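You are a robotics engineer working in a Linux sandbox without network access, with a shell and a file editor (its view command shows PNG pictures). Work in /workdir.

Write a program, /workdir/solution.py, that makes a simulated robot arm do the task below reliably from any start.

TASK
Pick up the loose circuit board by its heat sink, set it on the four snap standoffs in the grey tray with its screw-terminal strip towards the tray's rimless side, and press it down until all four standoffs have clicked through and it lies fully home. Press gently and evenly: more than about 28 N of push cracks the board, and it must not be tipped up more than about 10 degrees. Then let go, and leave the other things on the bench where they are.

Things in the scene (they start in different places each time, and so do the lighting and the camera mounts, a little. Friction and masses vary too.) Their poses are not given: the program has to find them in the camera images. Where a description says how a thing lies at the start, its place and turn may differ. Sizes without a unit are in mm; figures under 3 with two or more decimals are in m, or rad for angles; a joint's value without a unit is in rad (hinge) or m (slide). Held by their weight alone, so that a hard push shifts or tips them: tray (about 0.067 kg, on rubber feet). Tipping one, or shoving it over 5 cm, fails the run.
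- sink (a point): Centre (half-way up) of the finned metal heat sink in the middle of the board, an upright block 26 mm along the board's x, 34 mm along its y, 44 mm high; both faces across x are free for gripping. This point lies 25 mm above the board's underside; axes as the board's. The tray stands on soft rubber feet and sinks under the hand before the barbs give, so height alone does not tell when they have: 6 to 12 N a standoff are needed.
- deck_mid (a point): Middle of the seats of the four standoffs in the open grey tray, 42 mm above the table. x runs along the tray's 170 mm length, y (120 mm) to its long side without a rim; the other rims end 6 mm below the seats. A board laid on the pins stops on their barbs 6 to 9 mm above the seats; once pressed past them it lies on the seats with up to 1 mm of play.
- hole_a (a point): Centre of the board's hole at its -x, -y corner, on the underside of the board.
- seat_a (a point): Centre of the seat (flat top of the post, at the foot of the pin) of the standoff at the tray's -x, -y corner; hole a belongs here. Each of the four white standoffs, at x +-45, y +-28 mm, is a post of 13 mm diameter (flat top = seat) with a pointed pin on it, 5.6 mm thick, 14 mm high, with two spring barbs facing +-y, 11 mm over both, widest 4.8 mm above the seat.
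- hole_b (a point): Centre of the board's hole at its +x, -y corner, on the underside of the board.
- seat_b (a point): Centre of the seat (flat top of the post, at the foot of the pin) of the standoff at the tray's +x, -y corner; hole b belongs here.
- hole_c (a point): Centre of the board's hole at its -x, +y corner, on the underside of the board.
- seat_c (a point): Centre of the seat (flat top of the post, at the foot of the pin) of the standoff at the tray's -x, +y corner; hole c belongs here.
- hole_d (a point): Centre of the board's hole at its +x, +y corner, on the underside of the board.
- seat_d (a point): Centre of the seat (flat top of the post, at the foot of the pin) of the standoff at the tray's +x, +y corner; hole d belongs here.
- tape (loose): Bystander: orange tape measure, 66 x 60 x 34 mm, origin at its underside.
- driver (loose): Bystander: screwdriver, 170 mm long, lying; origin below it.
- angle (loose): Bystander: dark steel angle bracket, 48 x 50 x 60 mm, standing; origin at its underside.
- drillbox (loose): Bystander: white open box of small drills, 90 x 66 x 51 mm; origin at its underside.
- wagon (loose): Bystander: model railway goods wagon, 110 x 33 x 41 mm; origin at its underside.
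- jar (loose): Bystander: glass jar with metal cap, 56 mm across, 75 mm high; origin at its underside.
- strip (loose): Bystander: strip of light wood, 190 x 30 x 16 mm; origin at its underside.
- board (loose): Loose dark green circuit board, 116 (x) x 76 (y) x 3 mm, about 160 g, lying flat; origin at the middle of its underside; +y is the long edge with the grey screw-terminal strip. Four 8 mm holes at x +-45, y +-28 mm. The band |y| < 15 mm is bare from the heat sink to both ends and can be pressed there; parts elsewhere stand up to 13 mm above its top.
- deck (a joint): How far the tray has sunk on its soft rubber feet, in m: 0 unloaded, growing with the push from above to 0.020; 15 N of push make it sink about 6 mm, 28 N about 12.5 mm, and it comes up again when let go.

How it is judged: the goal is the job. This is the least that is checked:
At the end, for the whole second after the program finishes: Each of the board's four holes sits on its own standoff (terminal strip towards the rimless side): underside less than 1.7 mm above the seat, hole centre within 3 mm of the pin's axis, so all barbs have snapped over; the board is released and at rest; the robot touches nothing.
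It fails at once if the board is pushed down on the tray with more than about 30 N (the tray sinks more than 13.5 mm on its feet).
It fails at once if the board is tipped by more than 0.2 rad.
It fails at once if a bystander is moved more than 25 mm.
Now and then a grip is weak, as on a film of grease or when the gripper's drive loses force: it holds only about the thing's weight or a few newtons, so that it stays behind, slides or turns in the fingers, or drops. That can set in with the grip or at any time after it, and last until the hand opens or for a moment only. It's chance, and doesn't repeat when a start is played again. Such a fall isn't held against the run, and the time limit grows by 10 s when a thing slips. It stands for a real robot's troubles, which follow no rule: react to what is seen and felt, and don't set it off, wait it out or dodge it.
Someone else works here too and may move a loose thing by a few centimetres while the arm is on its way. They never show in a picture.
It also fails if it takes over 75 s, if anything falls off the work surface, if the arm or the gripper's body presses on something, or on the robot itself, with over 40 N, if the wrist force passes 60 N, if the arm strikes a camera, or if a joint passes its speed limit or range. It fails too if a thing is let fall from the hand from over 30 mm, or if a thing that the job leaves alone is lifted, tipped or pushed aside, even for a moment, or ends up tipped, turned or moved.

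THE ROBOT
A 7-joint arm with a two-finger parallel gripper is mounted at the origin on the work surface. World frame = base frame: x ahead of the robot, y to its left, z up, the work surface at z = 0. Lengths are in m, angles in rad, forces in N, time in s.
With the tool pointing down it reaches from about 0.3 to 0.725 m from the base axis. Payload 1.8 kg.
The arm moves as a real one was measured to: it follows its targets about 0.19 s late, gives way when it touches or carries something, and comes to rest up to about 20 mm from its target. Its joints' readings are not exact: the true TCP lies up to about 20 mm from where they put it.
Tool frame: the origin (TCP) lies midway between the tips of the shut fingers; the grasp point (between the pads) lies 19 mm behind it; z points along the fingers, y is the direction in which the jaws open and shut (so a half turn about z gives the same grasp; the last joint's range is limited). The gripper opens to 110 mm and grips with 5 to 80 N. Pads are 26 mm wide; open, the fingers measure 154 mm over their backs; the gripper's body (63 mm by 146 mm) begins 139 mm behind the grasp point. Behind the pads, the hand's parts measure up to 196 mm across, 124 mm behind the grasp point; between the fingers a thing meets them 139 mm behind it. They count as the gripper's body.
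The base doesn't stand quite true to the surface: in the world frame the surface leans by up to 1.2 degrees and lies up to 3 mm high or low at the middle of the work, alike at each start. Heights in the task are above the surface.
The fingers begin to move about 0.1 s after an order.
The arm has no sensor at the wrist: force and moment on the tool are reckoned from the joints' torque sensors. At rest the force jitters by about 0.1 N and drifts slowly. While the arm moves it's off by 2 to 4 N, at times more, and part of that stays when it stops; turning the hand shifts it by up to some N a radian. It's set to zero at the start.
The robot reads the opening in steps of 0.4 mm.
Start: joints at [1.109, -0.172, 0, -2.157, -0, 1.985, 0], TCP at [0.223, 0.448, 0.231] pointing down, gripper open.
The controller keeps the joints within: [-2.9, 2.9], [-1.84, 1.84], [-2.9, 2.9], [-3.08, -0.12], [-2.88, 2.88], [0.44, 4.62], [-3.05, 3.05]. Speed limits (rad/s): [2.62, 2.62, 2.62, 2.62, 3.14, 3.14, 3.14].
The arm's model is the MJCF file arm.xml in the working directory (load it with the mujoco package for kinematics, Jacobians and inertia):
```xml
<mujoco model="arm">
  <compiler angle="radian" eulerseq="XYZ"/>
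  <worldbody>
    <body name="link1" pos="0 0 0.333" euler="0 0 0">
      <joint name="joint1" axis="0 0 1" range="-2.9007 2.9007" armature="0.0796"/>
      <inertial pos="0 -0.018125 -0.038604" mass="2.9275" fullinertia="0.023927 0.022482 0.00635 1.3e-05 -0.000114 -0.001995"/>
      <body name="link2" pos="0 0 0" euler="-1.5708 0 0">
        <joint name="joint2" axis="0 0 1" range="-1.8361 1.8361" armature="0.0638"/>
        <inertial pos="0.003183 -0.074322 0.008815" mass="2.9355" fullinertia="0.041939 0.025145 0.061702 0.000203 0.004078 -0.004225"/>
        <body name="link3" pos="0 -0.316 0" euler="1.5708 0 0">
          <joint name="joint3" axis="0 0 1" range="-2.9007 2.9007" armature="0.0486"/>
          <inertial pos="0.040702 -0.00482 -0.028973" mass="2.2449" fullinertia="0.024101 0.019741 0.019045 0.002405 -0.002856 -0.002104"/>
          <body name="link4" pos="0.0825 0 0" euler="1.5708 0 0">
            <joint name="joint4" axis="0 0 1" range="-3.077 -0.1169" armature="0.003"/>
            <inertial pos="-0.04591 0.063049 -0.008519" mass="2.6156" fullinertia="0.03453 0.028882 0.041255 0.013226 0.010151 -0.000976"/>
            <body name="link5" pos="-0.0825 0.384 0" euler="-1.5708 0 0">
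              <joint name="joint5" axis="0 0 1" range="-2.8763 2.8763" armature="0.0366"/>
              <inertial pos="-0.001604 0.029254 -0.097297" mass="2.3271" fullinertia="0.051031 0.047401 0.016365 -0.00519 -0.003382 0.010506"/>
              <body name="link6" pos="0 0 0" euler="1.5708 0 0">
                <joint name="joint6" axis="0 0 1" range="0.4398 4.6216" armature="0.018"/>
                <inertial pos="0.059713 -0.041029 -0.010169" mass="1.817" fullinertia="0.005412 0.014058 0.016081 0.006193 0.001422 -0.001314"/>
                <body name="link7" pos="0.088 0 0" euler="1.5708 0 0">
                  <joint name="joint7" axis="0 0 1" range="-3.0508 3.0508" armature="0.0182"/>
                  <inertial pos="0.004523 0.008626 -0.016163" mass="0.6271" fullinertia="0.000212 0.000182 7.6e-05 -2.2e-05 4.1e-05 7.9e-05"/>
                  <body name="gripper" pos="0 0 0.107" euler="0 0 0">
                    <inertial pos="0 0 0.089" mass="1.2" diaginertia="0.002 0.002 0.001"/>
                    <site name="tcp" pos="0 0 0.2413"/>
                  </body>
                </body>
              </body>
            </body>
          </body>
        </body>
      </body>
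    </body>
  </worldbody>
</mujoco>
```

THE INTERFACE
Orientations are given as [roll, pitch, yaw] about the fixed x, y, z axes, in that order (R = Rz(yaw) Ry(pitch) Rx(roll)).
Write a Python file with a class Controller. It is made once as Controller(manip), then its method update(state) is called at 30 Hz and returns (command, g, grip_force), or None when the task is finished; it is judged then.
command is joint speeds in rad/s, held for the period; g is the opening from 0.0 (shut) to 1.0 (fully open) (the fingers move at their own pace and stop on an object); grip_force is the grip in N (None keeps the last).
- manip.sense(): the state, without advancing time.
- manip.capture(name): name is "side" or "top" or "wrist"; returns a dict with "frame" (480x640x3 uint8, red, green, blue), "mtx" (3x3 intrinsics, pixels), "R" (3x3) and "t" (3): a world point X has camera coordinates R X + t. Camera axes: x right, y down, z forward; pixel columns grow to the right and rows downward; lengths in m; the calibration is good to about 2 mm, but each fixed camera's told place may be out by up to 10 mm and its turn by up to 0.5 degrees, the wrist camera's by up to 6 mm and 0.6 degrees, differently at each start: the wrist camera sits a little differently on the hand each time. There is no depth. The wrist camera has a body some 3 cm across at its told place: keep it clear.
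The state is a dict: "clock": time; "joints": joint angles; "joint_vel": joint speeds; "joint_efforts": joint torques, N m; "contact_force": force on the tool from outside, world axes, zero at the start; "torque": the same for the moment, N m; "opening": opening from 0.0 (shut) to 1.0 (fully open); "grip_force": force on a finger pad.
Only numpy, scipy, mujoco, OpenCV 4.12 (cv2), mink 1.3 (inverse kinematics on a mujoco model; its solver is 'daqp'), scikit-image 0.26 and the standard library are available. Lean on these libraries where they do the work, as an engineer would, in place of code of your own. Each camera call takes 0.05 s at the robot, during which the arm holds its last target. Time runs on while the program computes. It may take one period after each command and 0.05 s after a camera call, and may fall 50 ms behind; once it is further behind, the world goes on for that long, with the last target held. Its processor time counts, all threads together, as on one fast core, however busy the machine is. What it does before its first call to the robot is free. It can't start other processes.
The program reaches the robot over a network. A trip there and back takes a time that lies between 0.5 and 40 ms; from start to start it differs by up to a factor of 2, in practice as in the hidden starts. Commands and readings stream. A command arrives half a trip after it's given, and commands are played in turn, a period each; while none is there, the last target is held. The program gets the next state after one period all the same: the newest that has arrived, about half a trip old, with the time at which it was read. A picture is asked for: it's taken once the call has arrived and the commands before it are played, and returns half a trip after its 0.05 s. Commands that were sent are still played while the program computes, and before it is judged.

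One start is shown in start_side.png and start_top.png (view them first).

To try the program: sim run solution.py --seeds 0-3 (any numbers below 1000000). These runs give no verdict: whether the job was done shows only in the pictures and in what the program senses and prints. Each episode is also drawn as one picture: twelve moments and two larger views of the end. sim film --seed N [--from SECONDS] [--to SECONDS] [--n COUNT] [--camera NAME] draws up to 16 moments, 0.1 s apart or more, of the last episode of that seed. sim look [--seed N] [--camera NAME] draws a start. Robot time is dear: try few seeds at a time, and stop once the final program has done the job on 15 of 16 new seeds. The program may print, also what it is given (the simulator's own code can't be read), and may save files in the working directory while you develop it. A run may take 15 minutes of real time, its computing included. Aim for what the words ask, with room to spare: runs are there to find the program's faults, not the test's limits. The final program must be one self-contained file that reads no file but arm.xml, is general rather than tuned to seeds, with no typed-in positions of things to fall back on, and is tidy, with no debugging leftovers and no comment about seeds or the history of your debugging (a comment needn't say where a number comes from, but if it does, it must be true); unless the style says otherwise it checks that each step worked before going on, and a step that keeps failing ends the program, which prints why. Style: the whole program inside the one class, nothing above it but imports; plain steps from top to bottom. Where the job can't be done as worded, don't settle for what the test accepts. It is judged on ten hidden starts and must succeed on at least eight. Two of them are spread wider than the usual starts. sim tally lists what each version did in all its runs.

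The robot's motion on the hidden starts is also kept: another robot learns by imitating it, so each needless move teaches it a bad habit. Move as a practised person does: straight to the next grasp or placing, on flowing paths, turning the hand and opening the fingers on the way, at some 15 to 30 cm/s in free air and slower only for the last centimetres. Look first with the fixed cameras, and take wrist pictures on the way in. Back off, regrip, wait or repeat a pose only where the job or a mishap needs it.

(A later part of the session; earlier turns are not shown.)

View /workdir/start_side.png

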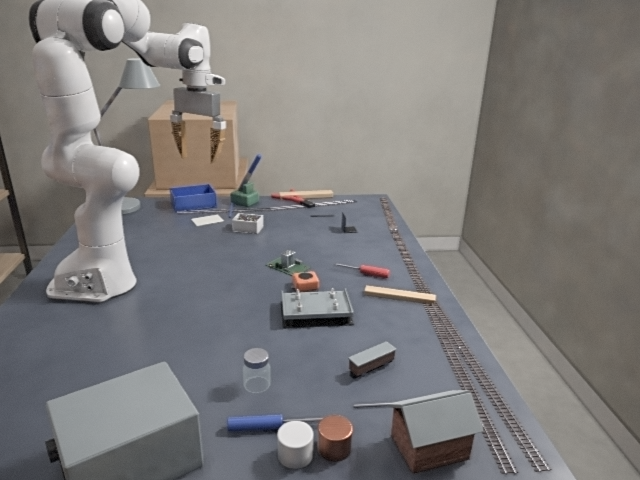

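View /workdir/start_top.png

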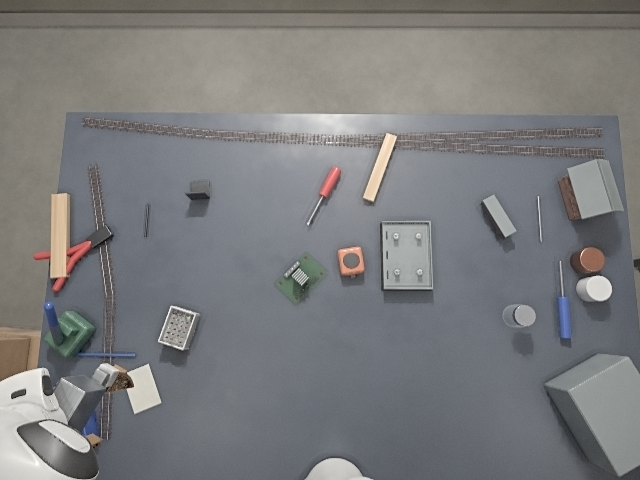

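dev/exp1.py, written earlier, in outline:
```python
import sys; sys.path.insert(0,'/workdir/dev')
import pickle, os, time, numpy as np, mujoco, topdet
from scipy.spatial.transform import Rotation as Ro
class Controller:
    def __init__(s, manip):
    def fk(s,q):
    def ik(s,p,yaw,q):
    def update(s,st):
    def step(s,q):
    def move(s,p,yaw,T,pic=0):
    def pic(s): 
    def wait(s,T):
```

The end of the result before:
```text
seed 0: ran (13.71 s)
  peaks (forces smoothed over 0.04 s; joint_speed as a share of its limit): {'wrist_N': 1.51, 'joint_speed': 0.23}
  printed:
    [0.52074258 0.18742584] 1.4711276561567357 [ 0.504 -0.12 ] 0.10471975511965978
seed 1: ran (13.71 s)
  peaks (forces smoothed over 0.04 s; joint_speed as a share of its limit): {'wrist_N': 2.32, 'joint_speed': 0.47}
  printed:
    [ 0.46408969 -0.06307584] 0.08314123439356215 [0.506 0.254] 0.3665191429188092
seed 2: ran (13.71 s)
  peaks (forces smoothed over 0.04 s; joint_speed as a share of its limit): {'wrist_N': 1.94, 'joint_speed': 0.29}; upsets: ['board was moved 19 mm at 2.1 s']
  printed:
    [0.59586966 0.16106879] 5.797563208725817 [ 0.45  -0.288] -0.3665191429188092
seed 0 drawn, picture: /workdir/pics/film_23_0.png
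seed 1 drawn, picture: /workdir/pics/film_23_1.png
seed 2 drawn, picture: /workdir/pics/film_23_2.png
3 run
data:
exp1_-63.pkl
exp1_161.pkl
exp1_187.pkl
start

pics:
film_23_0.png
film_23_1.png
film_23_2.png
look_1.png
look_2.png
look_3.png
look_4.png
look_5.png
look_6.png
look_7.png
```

```bash
cd /workdir; python -c "import matplotlib" ; cat > dev/v1.py <<'E'
import pickle,glob,cv2,numpy as np,sys
sys.path.insert(0,'dev'); import exp1
np.set_printoptions(precision=1,suppress=True,linewidth=200)
C=exp1.Controller(None)
rows=[]
for f in sorted(glob.glob('data/exp1_*')):
    log,pics=pickle.load(open(f,'rb')); print(len(pics))
    rows.append([pics[i]['frame'][...,::-1] for i in (4,7,11,14)])
cv2.imwrite('/tmp/a.png',np.vstack([np.hstack([r[i] for r in rows]) for i in range(4)]))
for st,q in log[::5]:
    a=C.fk(q)[0]; b=C.fk(st['joints'])[0]
    print('%.2f'%st['clock'],a*1e3,(b-a)*1e3,(st['joints']-q)*1e3,st['contact_force'],'%.2f'%st['opening'])
for c in pics:
    p,R,_=C.fk(c['st']['joints']); print(c['st0']['clock'],c['st']['clock'],R.T@(-c['R'].T@c['t']-p)*1e3)
E
python dev/v1.py
```

View /tmp/a.png

```text
15
15
15
0.00 [222.5 447.  230. ] [-0.  0.  0.] [ 0.   2.2  0.   2.9 -0.  -2.9 -0. ] [0. 0. 0.] 1.00
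0.27 [223.8 445.8 229.6] [-1.3  1.2  0.4] [ 3.5  3.4 -0.   5.  -0.  -3.8 -2.1] [-0.1 -0.3  0. ] 1.00
0.43 [229.9 440.5 228. ] [-7.5  6.4  1.8] [ 19.4   8.2  -0.1  14.1   0.   -8.4 -11.1] [-0.3 -0.4 -0. ] 1.00
0.65 [242.9 429.2 224.5] [-15.9  13.    3.1] [ 43.6  17.1  -2.9  27.9  -0.  -18.1 -28.2] [-0.7  1.1  0.9] 1.00
0.82 [263.5 411.3 219. ] [-26.3  22.2   5.2] [ 74.2  27.6  -5.4  45.9  -0.  -32.6 -49.9] [-1.1  1.7  0.6] 1.00
0.98 [291.1 387.3 211.6] [-35.9  32.8   7. ] [104.4  33.9  -6.1  58.2   0.  -42.5 -63.4] [ 0.2  1.7 -0.5] 1.00
1.20 [324.1 358.6 202.7] [-32.5  32.3   5.4] [102.2  28.7  -8.7  49.3  -0.  -41.1 -65.5] [ 1.3  0.7 -1.4] 1.00
1.37 [360.4 326.9 193. ] [-41.6  39.4   8.1] [130.    9.9 -12.7  36.8  -0.  -47.6 -86.5] [-0.   1.8 -1.8] 1.00
1.53 [397.5 294.6 183. ] [-48.8  43.3  11.8] [143.8 -24.2 -12.8   8.9   0.  -48.3 -91.2] [-1.5  0.1 -1. ] 1.00
1.75 [432.8 263.9 173.6] [-38.4  28.7  12.1] [103.9 -52.9 -14.  -24.5   0.  -35.1 -83.5] [ 1.7 -0.4 -2.2] 1.00
1.92 [463.9 236.9 165.2] [-43.5  27.2   9.9] [104.3 -76.3 -16.4 -58.9  -0.  -23.8 -96.7] [ 2.9 -0.8 -1.1] 1.00
2.08 [488.8 215.2 158.6] [-43.8  24.5   7.8] [ 95.  -86.8 -16.3 -79.9   0.1 -12.2 -87.6] [ 2.1 -1.7 -1.1] 1.00
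2.30 [506.4 199.9 153.9] [-28.2  10.1   3.9] [ 53.9 -63.7 -16.3 -66.1  -0.   -2.3 -64.8] [ 2.6 -1.9 -1.1] 1.00
2.47 [516.5 191.1 151.1] [-22.3   5.5   1.4] [ 40.7 -49.  -16.3 -55.6   0.   -0.7 -57.2] [ 3.3 -2.8 -1. ] 1.00
2.63 [520.3 187.8 150.1] [-15.9   1.4  -0.5] [ 29.  -33.2 -16.4 -41.3   0.   -0.2 -39.6] [ 4.1 -3.5 -1.2] 1.00
2.86 [520.7 187.4 150. ] [-9.  -3.2 -2.1] [ 16.6 -17.1 -16.3 -25.5   0.   -0.3 -25.8] [ 2.3 -3.8 -0.8] 1.00
3.02 [520.7 187.4 150. ] [-8.1 -3.2 -2.3] [ 15.9 -14.4 -16.3 -22.6   0.1  -0.3 -22.2] [ 3.9 -3.  -1.2] 1.00
3.19 [520.7 187.4 150. ] [-7.8 -3.2 -2.1] [ 15.9 -14.5 -16.3 -22.2   0.   -0.3 -21.2] [ 4.6 -3.5 -1.4] 1.00
3.36 [520.7 187.4 150. ] [-7.8 -3.1 -2.1] [ 16.  -14.4 -16.3 -22.1  -0.   -0.3 -21. ] [ 4.1 -3.5 -1.1] 1.00
3.52 [520.7 187.4 150. ] [-7.8 -3.1 -2.1] [ 15.9 -14.4 -16.3 -22.1   0.   -0.3 -21. ] [ 4.  -3.1 -1.1] 1.00
3.69 [520.7 187.4 150. ] [-7.8 -3.2 -2.1] [ 16.  -14.4 -16.4 -22.2   0.   -0.2 -20.9] [ 3.8 -3.2 -1.3] 1.00
3.86 [520.7 187.4 150. ] [-7.8 -3.1 -2.1] [ 16.  -14.4 -16.3 -22.1   0.   -0.4 -20.9] [ 3.7 -3.5 -1.1] 1.00
4.08 [520.7 187.4 145.9] [-7.8 -3.1  2. ] [ 16.  -19.1 -16.3 -17.    0.  -10.1 -20.9] [ 3.5 -3.1 -1.1] 0.87
4.24 [520.7 187.4 131.7] [-7.6 -3.1 15.3] [ 15.9 -34.4 -16.3   0.2   0.  -42.9 -20.9] [ 3.9 -3.7 -0. ] 0.61
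4.41 [520.7 187.4 110.6] [-4.8 -2.1 29.3] [ 15.9 -47.3 -16.3  22.1  -0.  -75.8 -20.7] [ 2.  -2.8 -1.2] 0.60
4.58 [520.7 187.4  91.4] [-2.3 -1.3 30.3] [ 16.  -45.6 -16.3  27.5   0.  -79.1 -20.6] [ 3.  -3.  -1.2] 0.60
4.74 [520.7 187.4  81.3] [-2.4 -1.5 17.1] [ 16.  -25.9 -16.4  17.5   0.  -53.4 -20.6] [ 2.9 -4.  -2.2] 0.60
4.91 [520.7 187.4  80. ] [-2.9 -1.9  2.2] [ 15.9  -1.2 -16.4   8.5   0.  -24.  -20.7] [ 2.8 -3.2 -2. ] 0.60
5.08 [520.7 187.4  80. ] [-2.7 -1.8 -2.2] [ 15.9   7.3 -16.3   7.3   0.  -15.2 -20.6] [ 2.9 -4.  -0.8] 0.60
5.24 [520.7 187.4  80. ] [-2.2 -1.6 -2.1] [ 16.    7.3 -16.3   7.3   0.  -13.8 -20.6] [ 1.9 -4.2 -0.1] 0.60
5.41 [520.7 187.4  80. ] [-2.1 -1.5 -2.1] [ 16.    7.2 -16.3   7.3   0.  -13.5 -20.6] [ 2.  -4.1 -0.2] 0.60
5.62 [520.7 187.2  80.1] [-2.1 -1.3 -2.2] [ 16.3   7.7 -16.4   7.6   0.  -13.4 -21.4] [ 1.9 -4.2 -0.3] 0.60
5.79 [520.5 182.9  81.2] [-1.9  3.  -3.3] [ 23.5  13.8 -16.3  12.8   0.  -12.5 -32.3] [ 2.2 -4.2 -0.3] 0.60
6.01 [519.8 170.3  84.4] [-0.2 12.8 -6.5] [ 39.5  31.5 -16.3  27.4   0.1  -9.4 -50.2] [ 2.8 -1.6 -1.9] 0.60
6.17 [518.6 147.8  90.3] [  3.6  27.5 -12.3] [ 63.5  60.9 -16.3  50.   -0.   -2.4 -88.5] [ 3.5 -2.3 -0.5] 0.60
6.34 [516.8 115.9  98.6] [  8.   42.4 -18.1] [  89.6   87.2  -16.3   66.2   -0.     9.7 -122.6] [ 4.3 -2.1 -1.7] 0.60
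6.56 [514.7  76.7 108.8] [ 13.   44.8 -19.2] [  95.4   88.3  -16.4   58.9    0.    28.  -141.7] [ 2.2 -4.2 -1.7] 0.60
6.72 [512.4  33.7 120. ] [ 15.6  56.6 -22. ] [ 120.5   89.3  -16.3   47.6    0.    47.5 -164. ] [ 3.6 -4.  -1.7] 0.60
6.94 [510.   -9.3 131.2] [ 15.2  44.2 -18.9] [ 101.2   66.5  -16.3   25.9   -0.    47.8 -142.8] [ 1.8 -8.5 -0.4] 0.60
7.11 [507.9 -48.4 141.4] [ 14.3  47.4 -18.8] [ 109.7   52.2  -16.7    7.5    0.    53.4 -158. ] [ 1.8 -6.  -0.9] 0.60
7.28 [506.2 -80.4 149.7] [ 12.   42.5 -18.1] [ 101.1   35.4  -16.7  -10.9    0.    55.9 -140.7] [ 3.  -8.1 -1.3] 0.60
7.49 [ 504.9 -102.9  155.6] [  6.4  24.2 -15.4] [  64.7   15.   -16.8  -27.9   -0.    54.2 -108.1] [ 0.5 -6.3  0.4] 0.60
7.66 [ 504.2 -115.5  158.8] [  4.1  17.3 -13.8] [ 50.7   8.1 -16.7 -31.4  -0.   50.8 -79. ] [ 1.3 -7.9 -0.9] 0.60
7.88 [ 504.  -119.7  159.9] [ 3.2  3.7 -9.7] [ 24.7   7.1 -16.8 -21.5   0.   41.1 -43.8] [ 0.9 -8.6 -0.1] 0.60
8.04 [ 504. -120.  160.] [ 3.  -0.1 -8.4] [ 17.7   7.  -16.8 -17.8   0.   37.4 -28.9] [ 1.  -7.5 -0.4] 0.60
8.21 [ 504. -120.  160.] [ 2.9 -0.3 -8.2] [ 17.3   7.  -16.8 -17.3  -0.   36.6 -22.6] [ 0.7 -7.7 -0.2] 0.60
8.38 [ 504. -120.  160.] [ 2.8 -0.2 -8.2] [ 17.3   7.  -16.8 -17.3   0.   36.3 -21. ] [ 0.2 -8.2 -0.2] 0.60
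8.54 [ 504. -120.  160.] [ 2.8 -0.2 -8.2] [ 17.3   7.  -16.8 -17.3   0.   36.3 -20.7] [ 0.4 -7.8  0.3] 0.60
8.76 [ 504.  -120.   158.5] [ 2.8 -0.3 -6.7] [ 17.3   5.3 -16.8 -15.1  -0.   32.5 -20.6] [ 0.2 -7.9  0.1] 0.60
8.93 [ 504. -120.  147.] [ 2.9 -0.3  4.9] [ 17.2  -8.6 -16.8   0.3   0.    3.3 -20.6] [ 0.1 -8.   0.3] 0.13
9.09 [ 504. -120.  125.] [ 2.1 -0.1 25.4] [ 17.3 -35.7 -16.8  25.8  -0.  -52.3 -20.2] [-0.3 -8.3  0.5] 0.00
9.26 [ 504.  -120.   100.9] [-1.6  0.7 36.3] [ 17.3 -55.4 -16.8  36.4  -0.  -94.4 -19.9] [-0.1 -8.3  2.3] 0.00
9.43 [ 504.  -120.    84.6] [-2.7  0.9 27.7] [ 17.3 -46.4 -16.7  24.7   0.  -78.2 -19.9] [-1.7 -9.1 -0.8] 0.00
9.59 [ 504. -120.   80.] [-3.8  1.   9. ] [ 17.3 -15.3 -16.8  10.6  -0.  -39.1 -19.9] [-0.1 -8.3 -0.9] 0.00
9.76 [ 504. -120.   80.] [-3.9  0.9 -1.9] [ 17.3   5.8 -16.7   6.3   0.  -17.4 -19.9] [ 0.6 -9.4 -1.5] 0.00
9.93 [ 504. -120.   80.] [-3.3  0.8 -2.6] [ 17.3   7.7 -16.8   6.3   0.  -14.3 -19.9] [ 0.4 -9.8  1.3] 0.00
10.09 [ 504. -120.   80.] [-3.1  0.7 -2.5] [ 17.3   7.7 -16.8   6.3  -0.  -13.6 -19.9] [-0.4 -9.8  0.8] 0.00
10.26 [ 504.1 -120.    80. ] [-3.1  0.7 -2.5] [ 17.2   7.3 -16.8   5.8   0.  -13.4 -20. ] [-0.2 -9.8  0.7] 0.00
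10.47 [ 508. -120.   80.] [-7.   0.7 -2.5] [ 15.5  -2.7 -16.8  -7.3  -0.  -10.2 -21.7] [ 0.1 -9.6  0.6] 0.00
10.64 [ 508. -120.   80.] [-6.6  0.6 -2.4] [ 15.5  -2.7 -16.8  -7.3   0.   -9.  -21.3] [ 0.1 -9.8  0.6] 0.00
10.81 [ 508. -120.   80.] [-6.5  0.6 -2.4] [ 15.5  -2.6 -16.7  -7.2  -0.   -8.6 -21.3] [ 0.  -9.4  1.2] 0.00
10.97 [ 508. -120.   80.] [-6.4  0.6 -2.4] [ 15.5  -2.7 -16.8  -7.3   0.   -8.5 -21.2] [ 0.1 -9.5  1.1] 0.00
11.14 [ 508.  -116.1   80. ] [-6.4 -3.3 -2.4] [  8.3  -0.4 -16.8  -4.2   0.   -9.3 -28.3] [-0.2 -9.5  1.2] 0.00
11.31 [ 508. -116.   80.] [-6.3 -2.9 -2.3] [  8.   -0.3 -15.6  -4.1  -0.   -9.3 -26.2] [-1.  -9.2 -0.2] 0.00
11.47 [ 508. -116.   80.] [-6.  -1.8 -2.3] [  8.1  -0.3 -13.6  -4.1  -0.   -9.3 -23.9] [-0.6 -8.7 -1.4] 0.00
11.64 [ 508. -116.   80.] [-6.  -1.7 -2.3] [  8.   -0.3 -13.3  -4.1   0.   -9.3 -23.6] [-0.9 -8.6 -0.7] 0.00
11.81 [ 508.  -116.    83.2] [-6.  -1.6 -5.5] [  8.1   5.2 -13.3  -6.5   0.   -1.4 -23.6] [-0.4 -8.5 -1. ] 0.00
11.97 [ 508. -116.   84.] [-6.  -1.6 -6.4] [  8.    6.6 -13.3  -7.2   0.    0.7 -23.6] [-0.3 -8.8 -1.2] 0.00
12.14 [ 508. -116.   84.] [-5.7 -1.7 -6.2] [  8.    6.6 -13.3  -6.7   0.    0.7 -23.6] [-0.1 -8.8 -1.2] 0.00
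12.31 [ 508. -116.   84.] [-5.6 -1.8 -6. ] [  8.    6.5 -13.4  -6.5   0.    0.7 -23.6] [-0.5 -8.4 -1.2] 0.00
0.0 0.1 [  78.3    9.2 -221.4]
0.5667 0.6167 [  78.6    6.6 -222.2]
1.1167 1.1667 [  78.4   -5.3 -223.9]
1.6667 1.7167 [  74.    -8.7 -223.5]
2.2167 2.2667 [  71.7   -0.1 -223.3]
2.7667 2.825 [  77.1    8.3 -221.7]
3.8583 3.9083 [  78.3    9.2 -221.4]
5.5083 5.5583 [  78.3    9.2 -221.4]
5.925 5.975 [  77.9    7.7 -221.4]
6.375 6.425 [  75.9   -1.6 -219.5]
6.825 6.875 [  70.9   -6.  -218. ]
7.275 7.325 [  69.3   -1.1 -219. ]
7.725 7.775 [  74.1    6.5 -220.1]
8.6083 8.6583 [  78.3    9.2 -221.4]
10.2583 10.3083 [  78.3    9.2 -221.4]
Traceback (most recent call last):
  File "<string>", line 1, in <module>
    import matplotlib
ModuleNotFoundError: No module named 'matplotlib'
```

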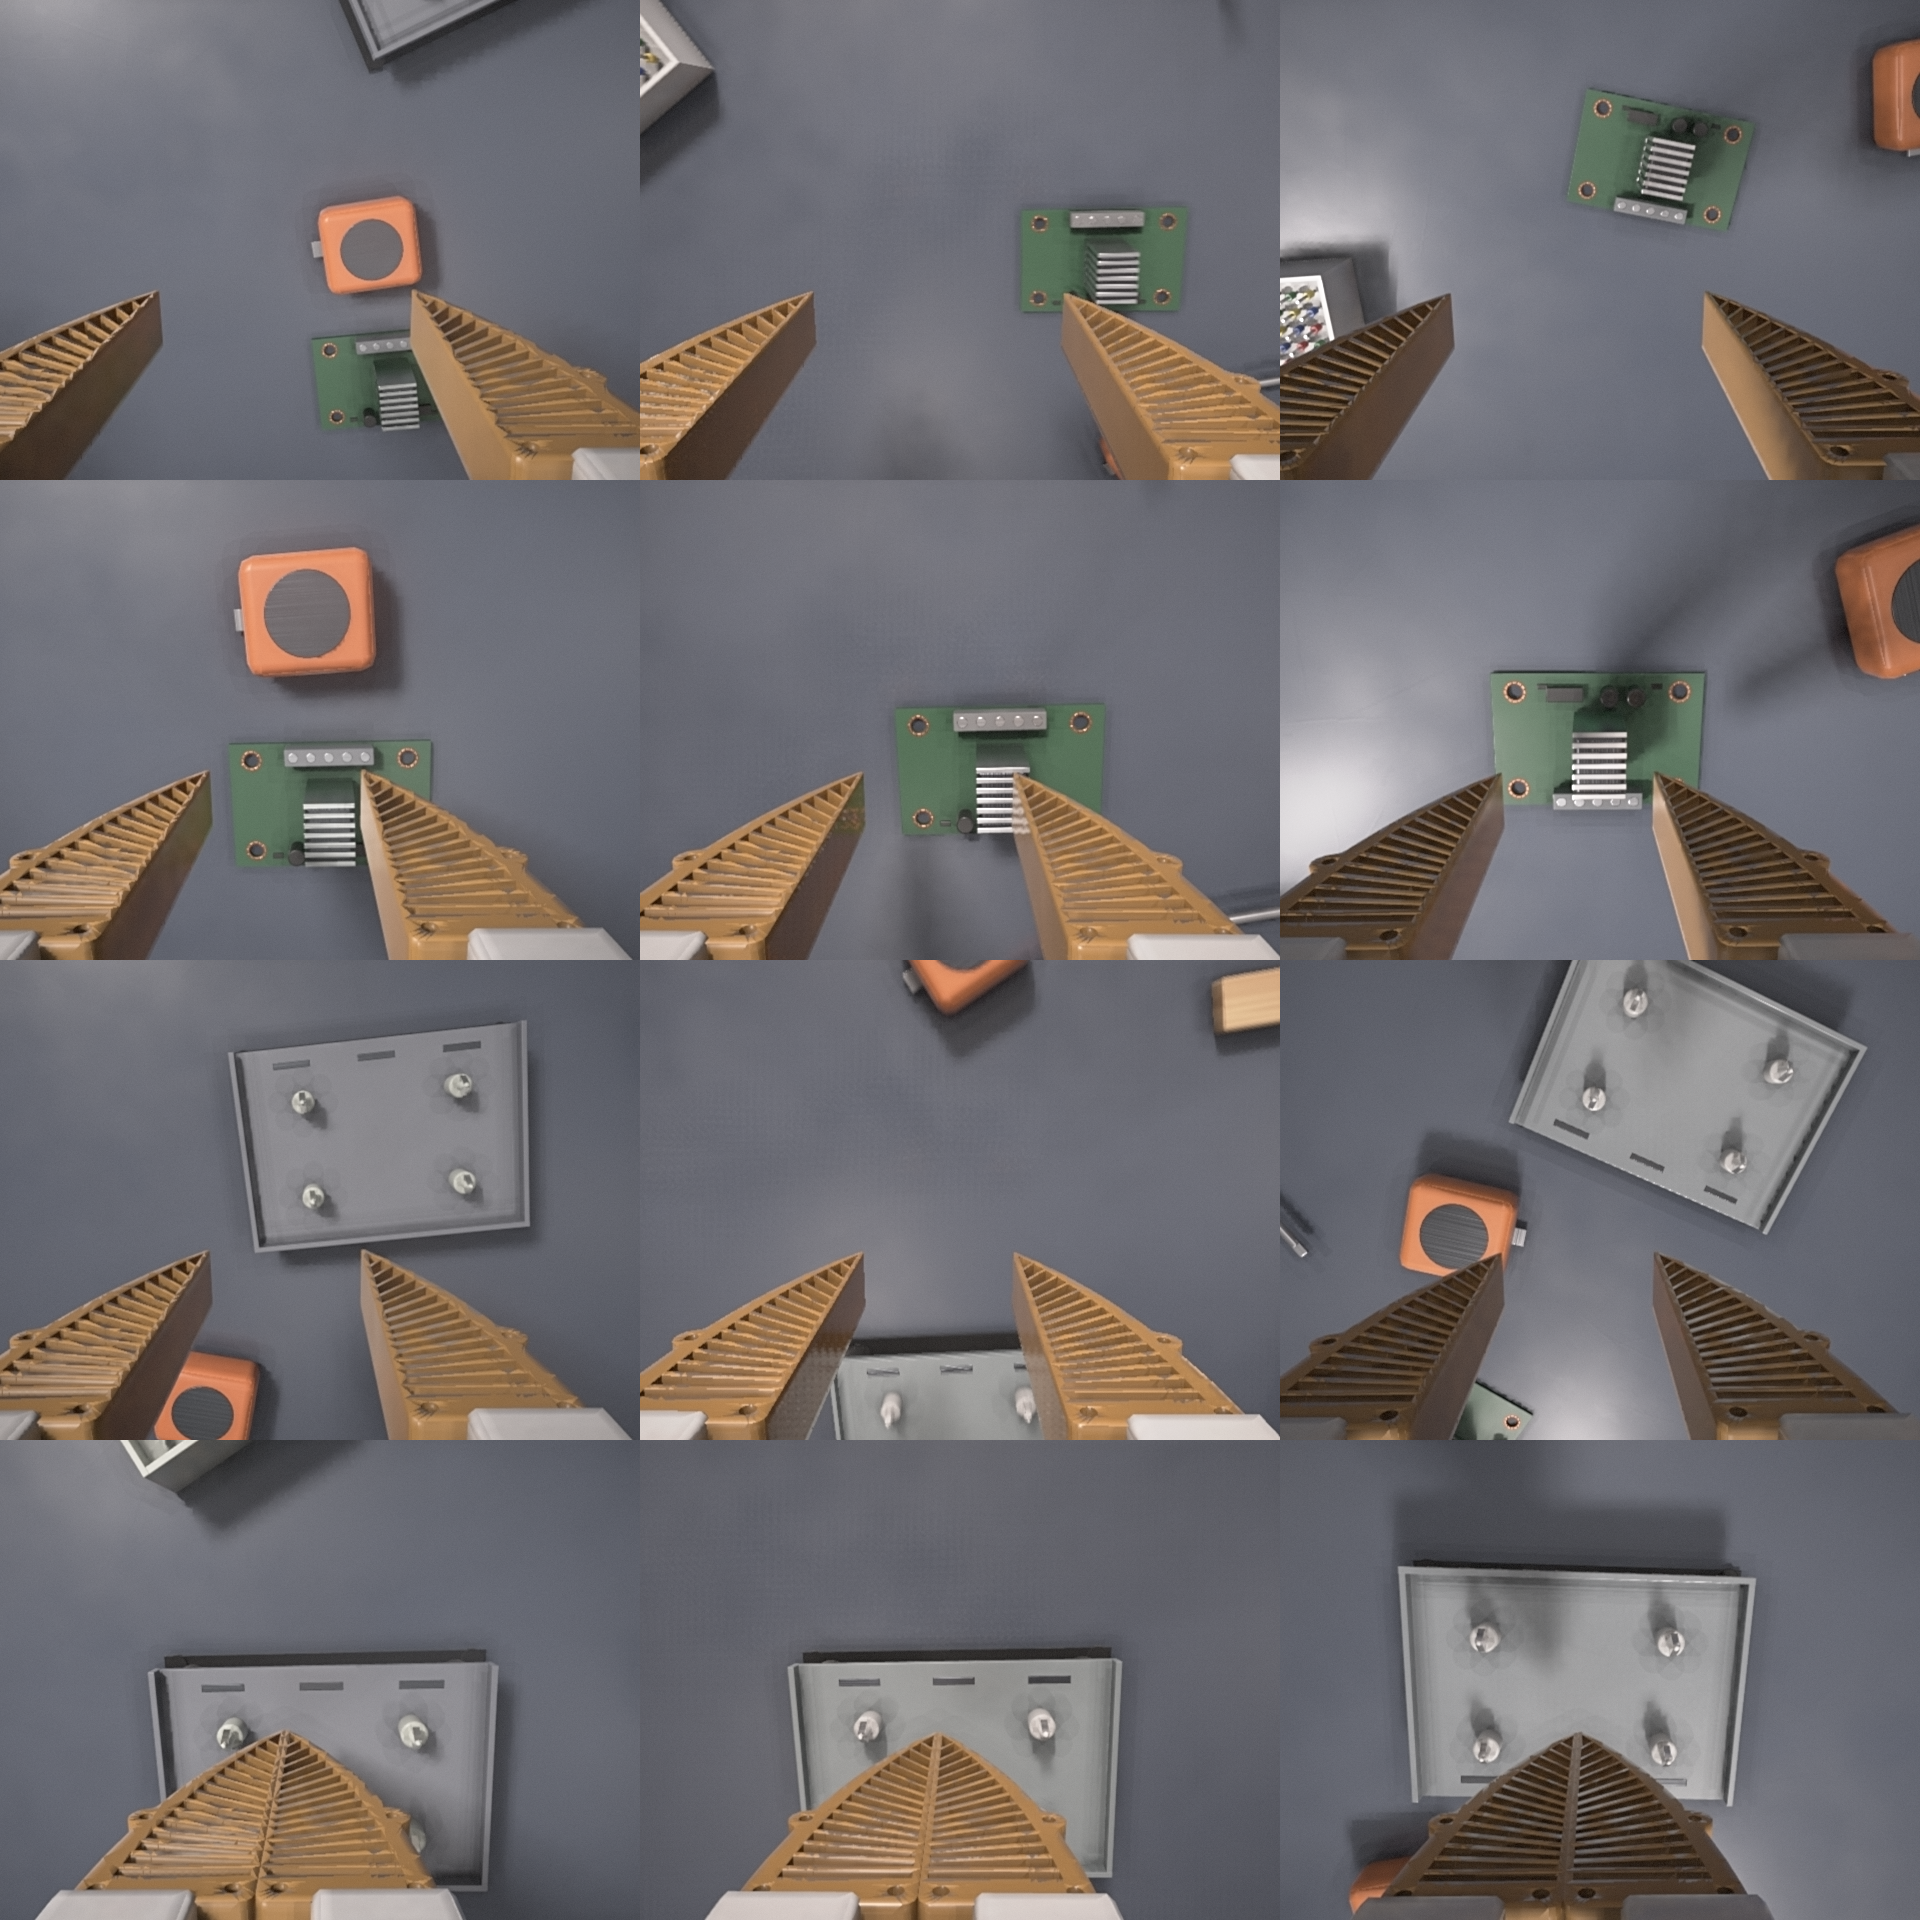

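```bash
cd /workdir; cat > dev/id.py <<'E'
import pickle,glob,numpy as np,sys
np.set_printoptions(precision=4,suppress=True,linewidth=200)
for f in sorted(glob.glob('data/exp1_*')):
    log,pics=pickle.load(open(f,'rb'))
    t=np.array([s['clock'] for s,q in log]);Q=np.array([q for s,q in log]);q=np.array([s['joints'] for s,q in log]);v=np.array([s['joint_vel'] for s,q in log])
    print(f,np.diff(t)[10:35])
    a=np.gradient(v,t,axis=0)
    for j in (0,1,3,5,6):
        best=[]
        for d in np.arange(0.0,.15,.01):
            e=np.interp(t-d,t,Q[:,j])-q[:,j]; m=abs(v[:,j])>.02
            A=np.c_[v[:,j],np.sign(v[:,j]),a[:,j],t*0+1][m]; x,*_=np.linalg.lstsq(A,e[m],rcond=None); best.append((np.std(A@x-e[m]),d,*x))
        print(j,np.array(min(best)),np.array(best[5]))
    print('noise',q[100:110].std(0),v[100:110].std(0))
log,pics=pickle.load(open(f,'rb'))
for s,q in log[35:55]: print('%.3f'%s['clock'],q[0].round(4),s['joints'][0].round(4),s['joint_vel'][0].round(3))
import cv2
I=[]
for f in sorted(glob.glob('data/exp1_*')):
    log,pics=pickle.load(open(f,'rb')); I.append(pics)
a=cv2.resize(I[2][14]['frame'][100:380,100:500,::-1],None,fx=4,fy=4,interpolation=cv2.INTER_CUBIC)
b=cv2.resize(I[1][14]['frame'][200:340,100:500,::-1],None,fx=4,fy=4,interpolation=cv2.INTER_CUBIC)
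cv2.imwrite('/tmp/a.png',np.vstack([a,b]))
cv2.imwrite('/tmp/b.png',cv2.resize(I[2][7]['frame'][170:350,190:450,::-1],None,fx=5,fy=5,interpolation=cv2.INTER_CUBIC))
E
python dev/id.py
```

View /tmp/a.png

View /tmp/b.png

```text
data/exp1_-63.pkl [0.0334 0.0333 0.0333 0.0334 0.0833 0.0333 0.0334 0.0333 0.0333 0.0334 0.0333 0.0333 0.0334 0.0333 0.0333 0.0334 0.0333 0.0333 0.0334 0.0833 0.0333 0.0334 0.0333 0.0333 0.0334]
0 [ 0.0032  0.09    0.1318  0.0118  0.004  -0.0078] [ 0.0041  0.05    0.1679  0.0136  0.0097 -0.0083]
1 [ 0.0103  0.14    0.144   0.0163  0.0091 -0.0115] [ 0.0112  0.05    0.2096  0.0189  0.0243 -0.0117]
3 [0.0087 0.14   0.1853 0.0068 0.0019 0.0059] [0.01   0.05   0.2621 0.0091 0.0178 0.0065]
5 [ 0.0062  0.14    0.0878  0.0255  0.0032 -0.009 ] [ 0.0068  0.05    0.1566  0.0279  0.0127 -0.0091]
6 [ 0.0058  0.13    0.0923  0.0241  0.0002 -0.0036] [ 0.0066  0.05    0.1701  0.0248  0.0092 -0.0046]
noise [0. 0. 0. 0. 0. 0. 0.] [0.0003 0.0007 0.0003 0.0004 0.0004 0.0004 0.0005]
data/exp1_161.pkl [0.0334 0.0333 0.0333 0.0334 0.0833 0.0333 0.0334 0.0333 0.0333 0.0334 0.0333 0.0333 0.0334 0.0333 0.0333 0.0334 0.0333 0.0333 0.0334 0.0833 0.0333 0.0334 0.0333 0.0333 0.0334]
0 [ 0.0031  0.07    0.145   0.01    0.0088 -0.01  ] [ 0.0038  0.05    0.1627  0.0105  0.0116 -0.0105]
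1 [ 0.0087  0.14    0.168   0.0087  0.0097 -0.0128] [ 0.0105  0.05    0.2444  0.0101  0.0246 -0.0128]
3 [0.0105 0.14   0.192  0.0106 0.0036 0.0029] [0.0114 0.05   0.2678 0.0125 0.0196 0.004 ]
5 [ 0.0077  0.14    0.0956  0.0202  0.0027 -0.0075] [ 0.0084  0.05    0.161   0.0224  0.012  -0.0078]
6 [ 0.0038  0.06    0.1561  0.0132  0.0101 -0.0132] [ 0.0039  0.05    0.1652  0.0134  0.0116 -0.0134]
noise [0. 0. 0. 0. 0. 0. 0.] [0.0004 0.0005 0.0006 0.0006 0.0005 0.0006 0.0003]
data/exp1_187.pkl [0.0334 0.0333 0.0333 0.0334 0.0833 0.0333 0.0334 0.0333 0.0333 0.0334 0.0333 0.0333 0.0334 0.0333 0.0333 0.0334 0.0333 0.0333 0.0334 0.0833 0.0333 0.0334 0.0333 0.0333 0.0334]
0 [ 0.0029  0.07    0.1443  0.0086  0.0084 -0.0086] [ 0.0033  0.05    0.1621  0.009   0.0112 -0.009 ]
1 [ 0.009   0.14    0.1546  0.0103  0.0112 -0.0118] [ 0.0105  0.05    0.21    0.0139  0.0244 -0.0115]
3 [0.0096 0.13   0.1804 0.0121 0.0066 0.0042] [0.01   0.05   0.227  0.0145 0.0187 0.0045]
5 [ 0.0069  0.14    0.0981  0.0191  0.0028 -0.0089] [ 0.0072  0.05    0.1634  0.0219  0.0128 -0.0089]
6 [0.0067 0.07   0.1681 0.0117 0.0004 0.0117] [0.0072 0.05   0.1876 0.0118 0.002  0.0118]
noise [0. 0. 0. 0. 0. 0. 0.] [0.0004 0.0003 0.0006 0.0006 0.0005 0.0005 0.0004]
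1.367 0.7367 0.8666 -0.437
1.400 0.7166 0.8515 -0.461
1.433 0.6966 0.8356 -0.491
1.467 0.6767 0.8185 -0.521
1.500 0.6571 0.8005 -0.551
1.533 0.6377 0.7815 -0.574
1.567 0.6188 0.762 -0.591
1.600 0.6002 0.7419 -0.602
1.633 0.5821 0.7217 -0.606
1.667 0.5645 0.7014 -0.606
1.750 0.5475 0.6514 -0.58
1.783 0.5311 0.6333 -0.504
1.817 0.5153 0.6177 -0.437
1.850 0.5002 0.6033 -0.418
1.883 0.4858 0.5896 -0.398
1.917 0.4721 0.5764 -0.389
1.950 0.4591 0.5633 -0.39
1.983 0.4469 0.5501 -0.395
2.017 0.4354 0.5367 -0.4
2.050 0.4247 0.5232 -0.404
```

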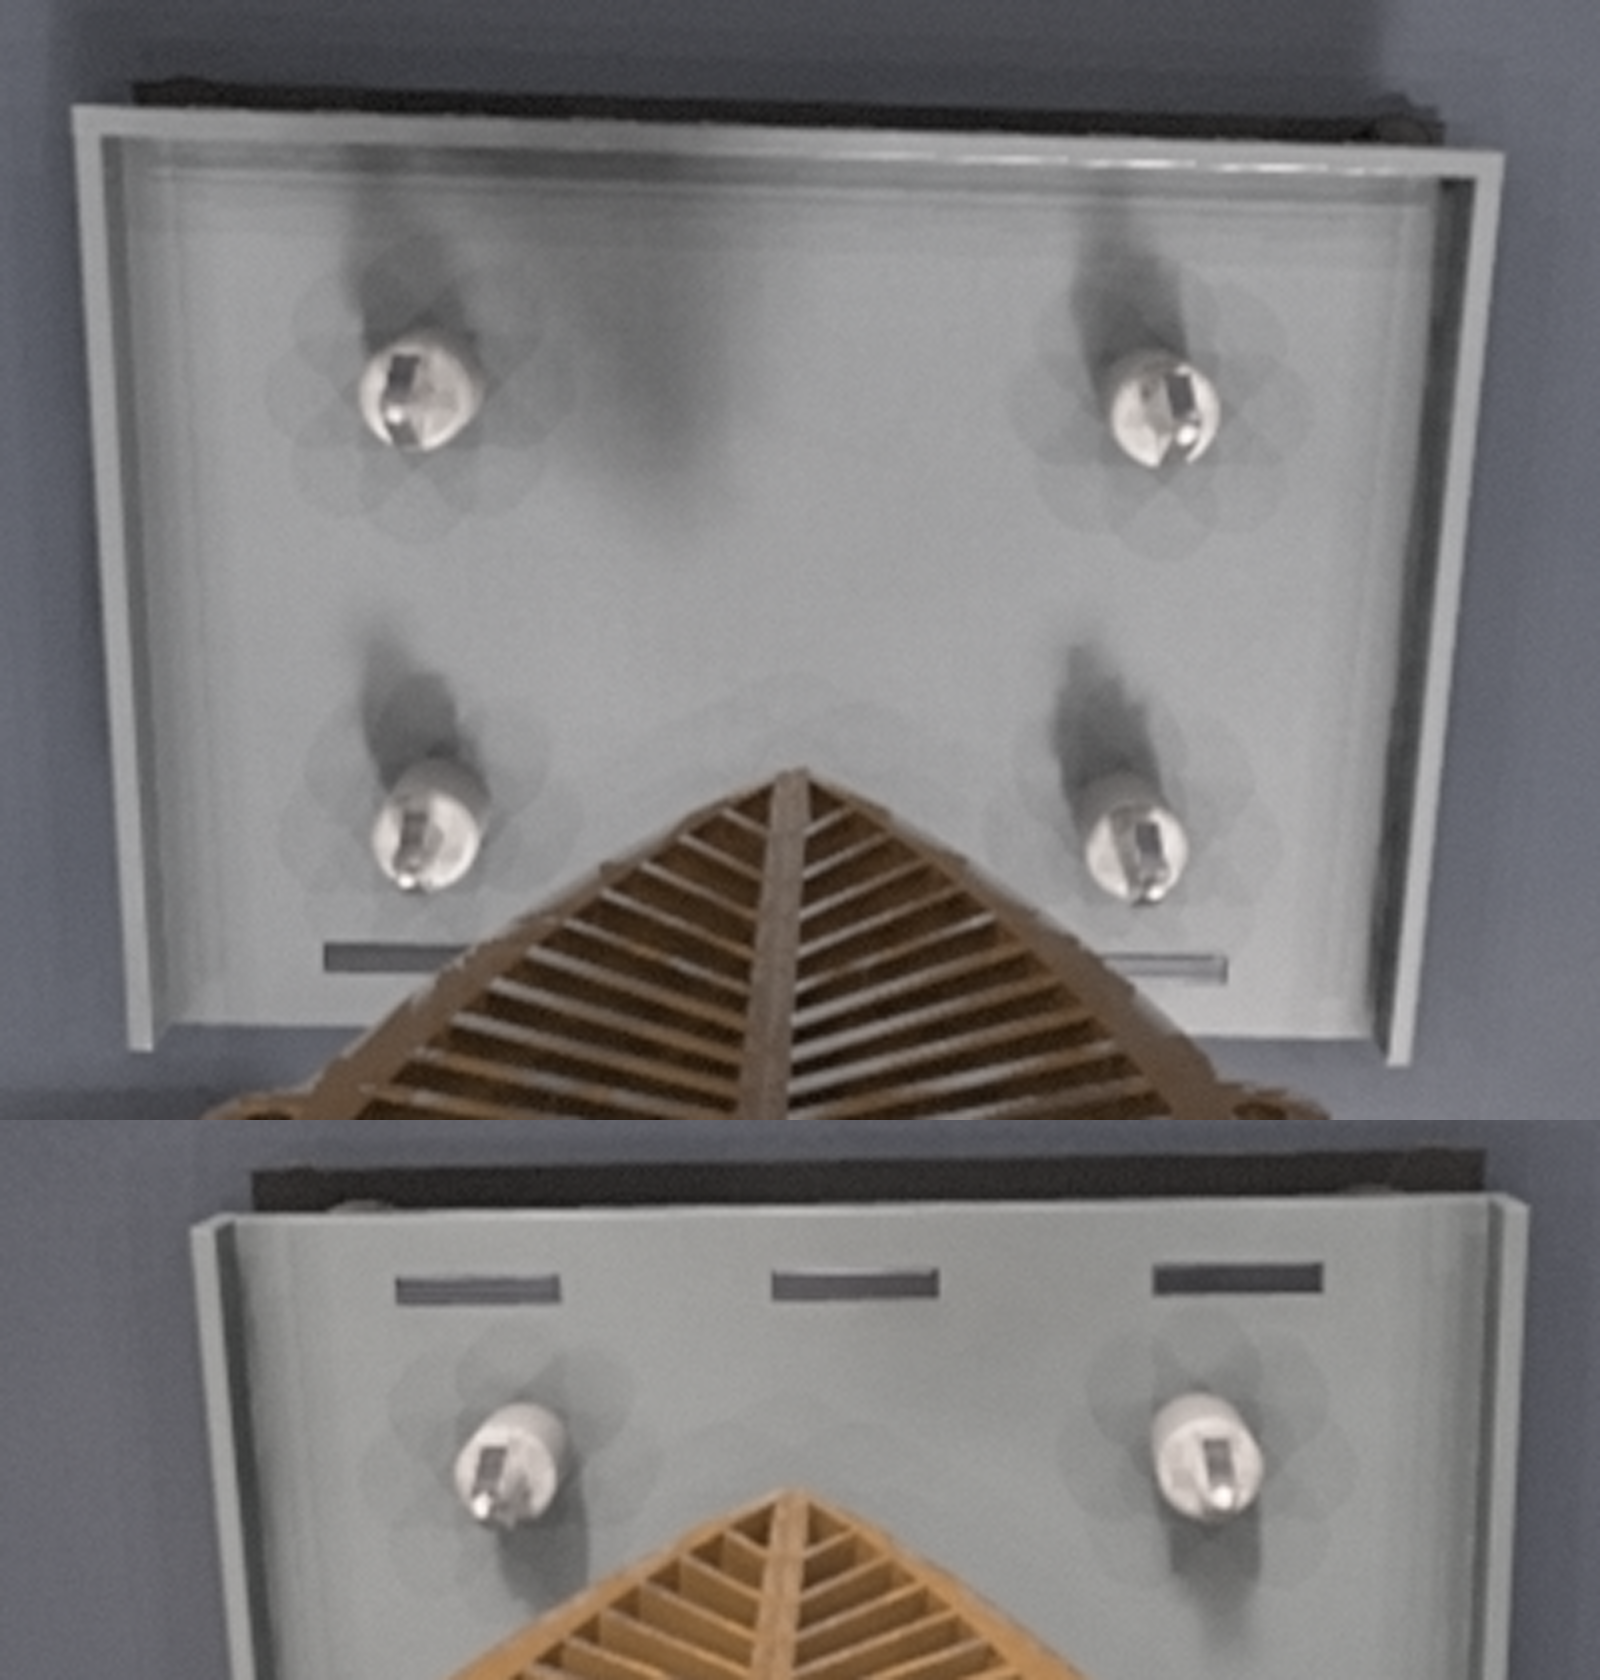

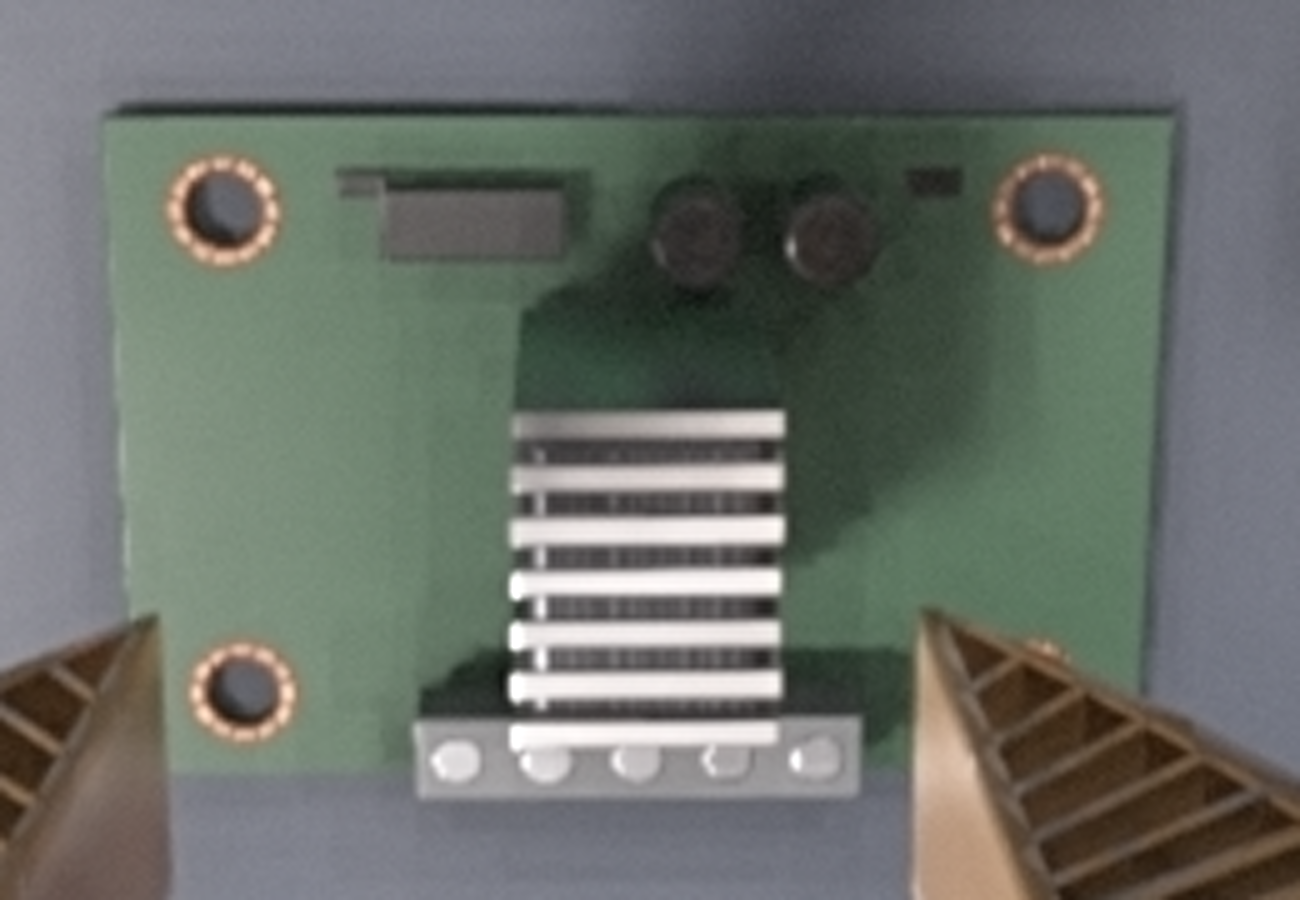

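```bash
cd /workdir; cat > dev/id2.py <<'E'
import pickle,glob,numpy as np,sys,mujoco
sys.path.insert(0,'dev'); import exp1
from scipy.optimize import least_squares
np.set_printoptions(precision=3,suppress=True,linewidth=200)
C=exp1.Controller(None)
def prep(f,d):
    log,pics=pickle.load(open(f,'rb'))
    t=np.array([s['clock'] for s,q in log]);Q=np.array([q for s,q in log]);q=np.array([s['joints'] for s,q in log]);v=np.array([s['joint_vel'] for s,q in log]);tau=np.array([s['joint_efforts'] for s,q in log])
    a=np.gradient(v,t,axis=0)
    tc=np.r_[t[1:]-1/30,t[-1]]; T=np.c_[tc+1e-4,tc+1/30-2e-4].ravel(); QQ=np.stack([np.r_[Q[:1],Q[:-1]],Q],1).reshape(-1,7)
    e=np.stack([np.interp(t-d,T,QQ[:,j]) for j in range(7)],1)-q
    A=[];b=[];G=[]
    for i in range(len(t)):
        J=C.fk(q[i])[2]; C.D.qvel[:]=v[i]; mujoco.mj_forward(C.M,C.D); M=np.zeros((7,7)); mujoco.mj_fullM(C.M,M,C.D.qM) if hasattr(C.D,'qM') else mujoco.mj_fullM(C.M,C.D,M)
        G.append(tau[i]-C.D.qfrc_bias-M@a[i])
        P,R=J[:3].T@J[:3],J[3:].T@J[3:]
        row=np.c_[np.diag(e[i]),P@e[i],R@e[i],-np.diag(v[i]),-P@v[i],-R@v[i],-np.diag(np.sign(v[i])),-np.eye(7)]
        m=abs(v[i])>.015; A.append(row[m]); b.append((M@a[i])[m])
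    return np.vstack(A),np.concatenate(b),np.array(G)
for Kx in (400,750):
 x0=np.r_[40,30,50,25,35,25,10,Kx,15,4,6,5,5,3,2,1,37,2]
 for f in sorted(glob.glob('data/exp1_*')):
  o=[]
  for d in (0.0,.02,.04,.06,.08):
    A,b,G=prep(f,d); x=np.linalg.lstsq(A[:,18:],b-A[:,:18]@x0,rcond=None)[0]; o.append((np.std(A@np.r_[x0,x]-b),d,x))
  r=min(o,key=lambda a:a[0]); print(Kx,r[0].round(3),r[1],r[2],b.std(),G.std(0))
  A,b,G=prep(f,r[1]); k=[7,8,9,10,12,14,15,16,17]+list(range(18,32)); o=[i for i in range(18) if i not in k]
  x=np.linalg.lstsq(A[:,k],b-A[:,o]@x0[o],rcond=None)[0]; print('   free',x,np.std(A[:,k]@x+A[:,o]@x0[o]-b))
E
python dev/id2.py
```

```text
Traceback (most recent call last):
  File "/workdir/dev/id2.py", line 25, in <module>
    A,b,G=prep(f,d); x=np.linalg.lstsq(A[:,18:],b-A[:,:18]@x0,rcond=None)[0]; o.append((np.std(A@np.r_[x0,x]-b),d,x))
          ~~~~^^^^^
  File "/workdir/dev/id2.py", line 14, in prep
    J=C.fk(q[i])[2]; C.D.qvel[:]=v[i]; mujoco.mj_forward(C.M,C.D); M=np.zeros((7,7)); mujoco.mj_fullM(C.M,M,C.D.qM) if hasattr(C.D,'qM') else mujoco.mj_fullM(C.M,C.D,M)
                                                                                      ~~~~~~~~~~~~~~~^^^^^^^^^^^^^^
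TypeError: mj_fullM(): incompatible function arguments. The following argument types are supported:
    1. (m: mujoco._structs.MjModel, d: mujoco._structs.MjData, dst: typing.Annotated[numpy.typing.NDArray[numpy.float64], "[m, n]", "flags.writeable", "flags.c_contiguous"]) -> None

Invoked with: <mujoco._structs.MjModel object at 0x7fa7e003a8b0>, array([[0., 0., 0., 0., 0., 0., 0.],
       [0., 0., 0., 0., 0., 0., 0.],
       [0., 0., 0., 0., 0., 0., 0.],
       [0., 0., 0., 0., 0., 0., 0.],
       [0., 0., 0., 0., 0., 0., 0.],
       [0., 0., 0., 0., 0., 0., 0.],
       [0., 0., 0., 0., 0., 0., 0.]]), array([ 1.371,  2.211, -0.014,  1.489, -0.015,  1.338,  1.223, -0.017, -1.082, -0.015,  0.086,  0.017,  0.071, -0.008,  0.075,  0.107,  0.003,  0.217, -0.003, -0.127, -0.002,  0.019,  0.   ,  0.001,
       -0.   , -0.003, -0.001, -0.003])
```

```bash
cd /workdir; sed -i "s/mujoco.mj_fullM(C.M,M,C.D.qM) if hasattr(C.D,'qM') else //" dev/id2.py; python dev/id2.py
```

```text
400 0.454 0.08 [ 1.093  0.379  0.321  0.979  0.     0.898  0.552 -0.395 -1.056  0.501  1.265  0.     0.403 -0.007] 0.7421325168637918 [0.965 0.96  0.524 1.025 0.238 0.655 0.454]
   free [255.521  24.216   5.369   4.865   6.002   2.517   0.941  17.472   3.41    0.605   0.66    0.468   0.591  -0.      0.9     0.755  -0.296  -0.893   0.504   0.905  -0.      0.221   0.037] 0.3703571022074088
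400 0.5 0.08 [ 0.54   0.47   0.548  1.271  0.     1.128  0.285 -0.54  -1.244  0.556  1.228  0.     0.102 -0.285] 0.8645381231127628 [0.712 1.01  0.805 0.965 0.099 0.545 0.139]
   free [314.761  25.37    5.903   4.559   9.103   3.247   1.059  22.081   3.477   0.386   0.839   0.902   0.483  -0.      1.033   0.383  -0.386  -1.104   0.342   0.915   0.      0.03   -0.383] 0.370835915514584
400 0.469 0.08 [ 0.56   0.422  0.648  1.275 -0.     1.383  0.225 -0.56  -0.967  0.436  1.076  0.    -0.251  0.225] 0.6797832009101952 [1.739 1.01  1.978 0.915 0.422 0.653 0.146]
   free [261.043  11.563   6.134   5.626   9.37    1.994   0.998  15.867   1.468   0.52    0.592   0.832   0.662  -0.      1.123   0.225  -0.52   -0.68    0.111   0.652   0.     -0.244   0.225] 0.35919959765054177
750 1.475 0.08 [ 4.45   0.3    3.313  3.119 -0.     0.338  0.552 -0.85  -1.056 -0.191  1.981 -0.     1.201 -0.007] 0.7421325168637918 [0.965 0.96  0.524 1.025 0.238 0.655 0.454]
   free [255.521  24.216   5.369   4.865   6.002   2.517   0.941  17.472   3.41    0.605   0.66    0.468   0.591  -0.      0.9     0.755  -0.296  -0.893   0.504   0.905  -0.      0.221   0.037] 0.3703571022074088
750 1.432 0.08 [ 2.503  1.363  2.859  3.014  0.     1.354  0.285 -2.503 -1.617 -1.373  2.085  0.     0.339 -0.285] 0.8645381231127628 [0.712 1.01  0.805 0.965 0.099 0.545 0.139]
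   free [314.761  25.37    5.903   4.559   9.103   3.247   1.059  22.081   3.477   0.386   0.839   0.902   0.483  -0.      1.033   0.383  -0.386  -1.104   0.342   0.915   0.      0.03   -0.383] 0.370835915514584
750 1.19 0.08 [ 1.948  1.498  2.365  2.799 -0.     1.913  0.225 -1.948 -1.303 -0.525  1.677  0.    -0.345  0.225] 0.6797832009101952 [1.739 1.01  1.978 0.915 0.422 0.653 0.146]
   free [261.043  11.563   6.134   5.626   9.37    1.994   0.998  15.867   1.468   0.52    0.592   0.832   0.662  -0.      1.123   0.225  -0.52   -0.68    0.111   0.652   0.     -0.244   0.225] 0.35919959765054177
```

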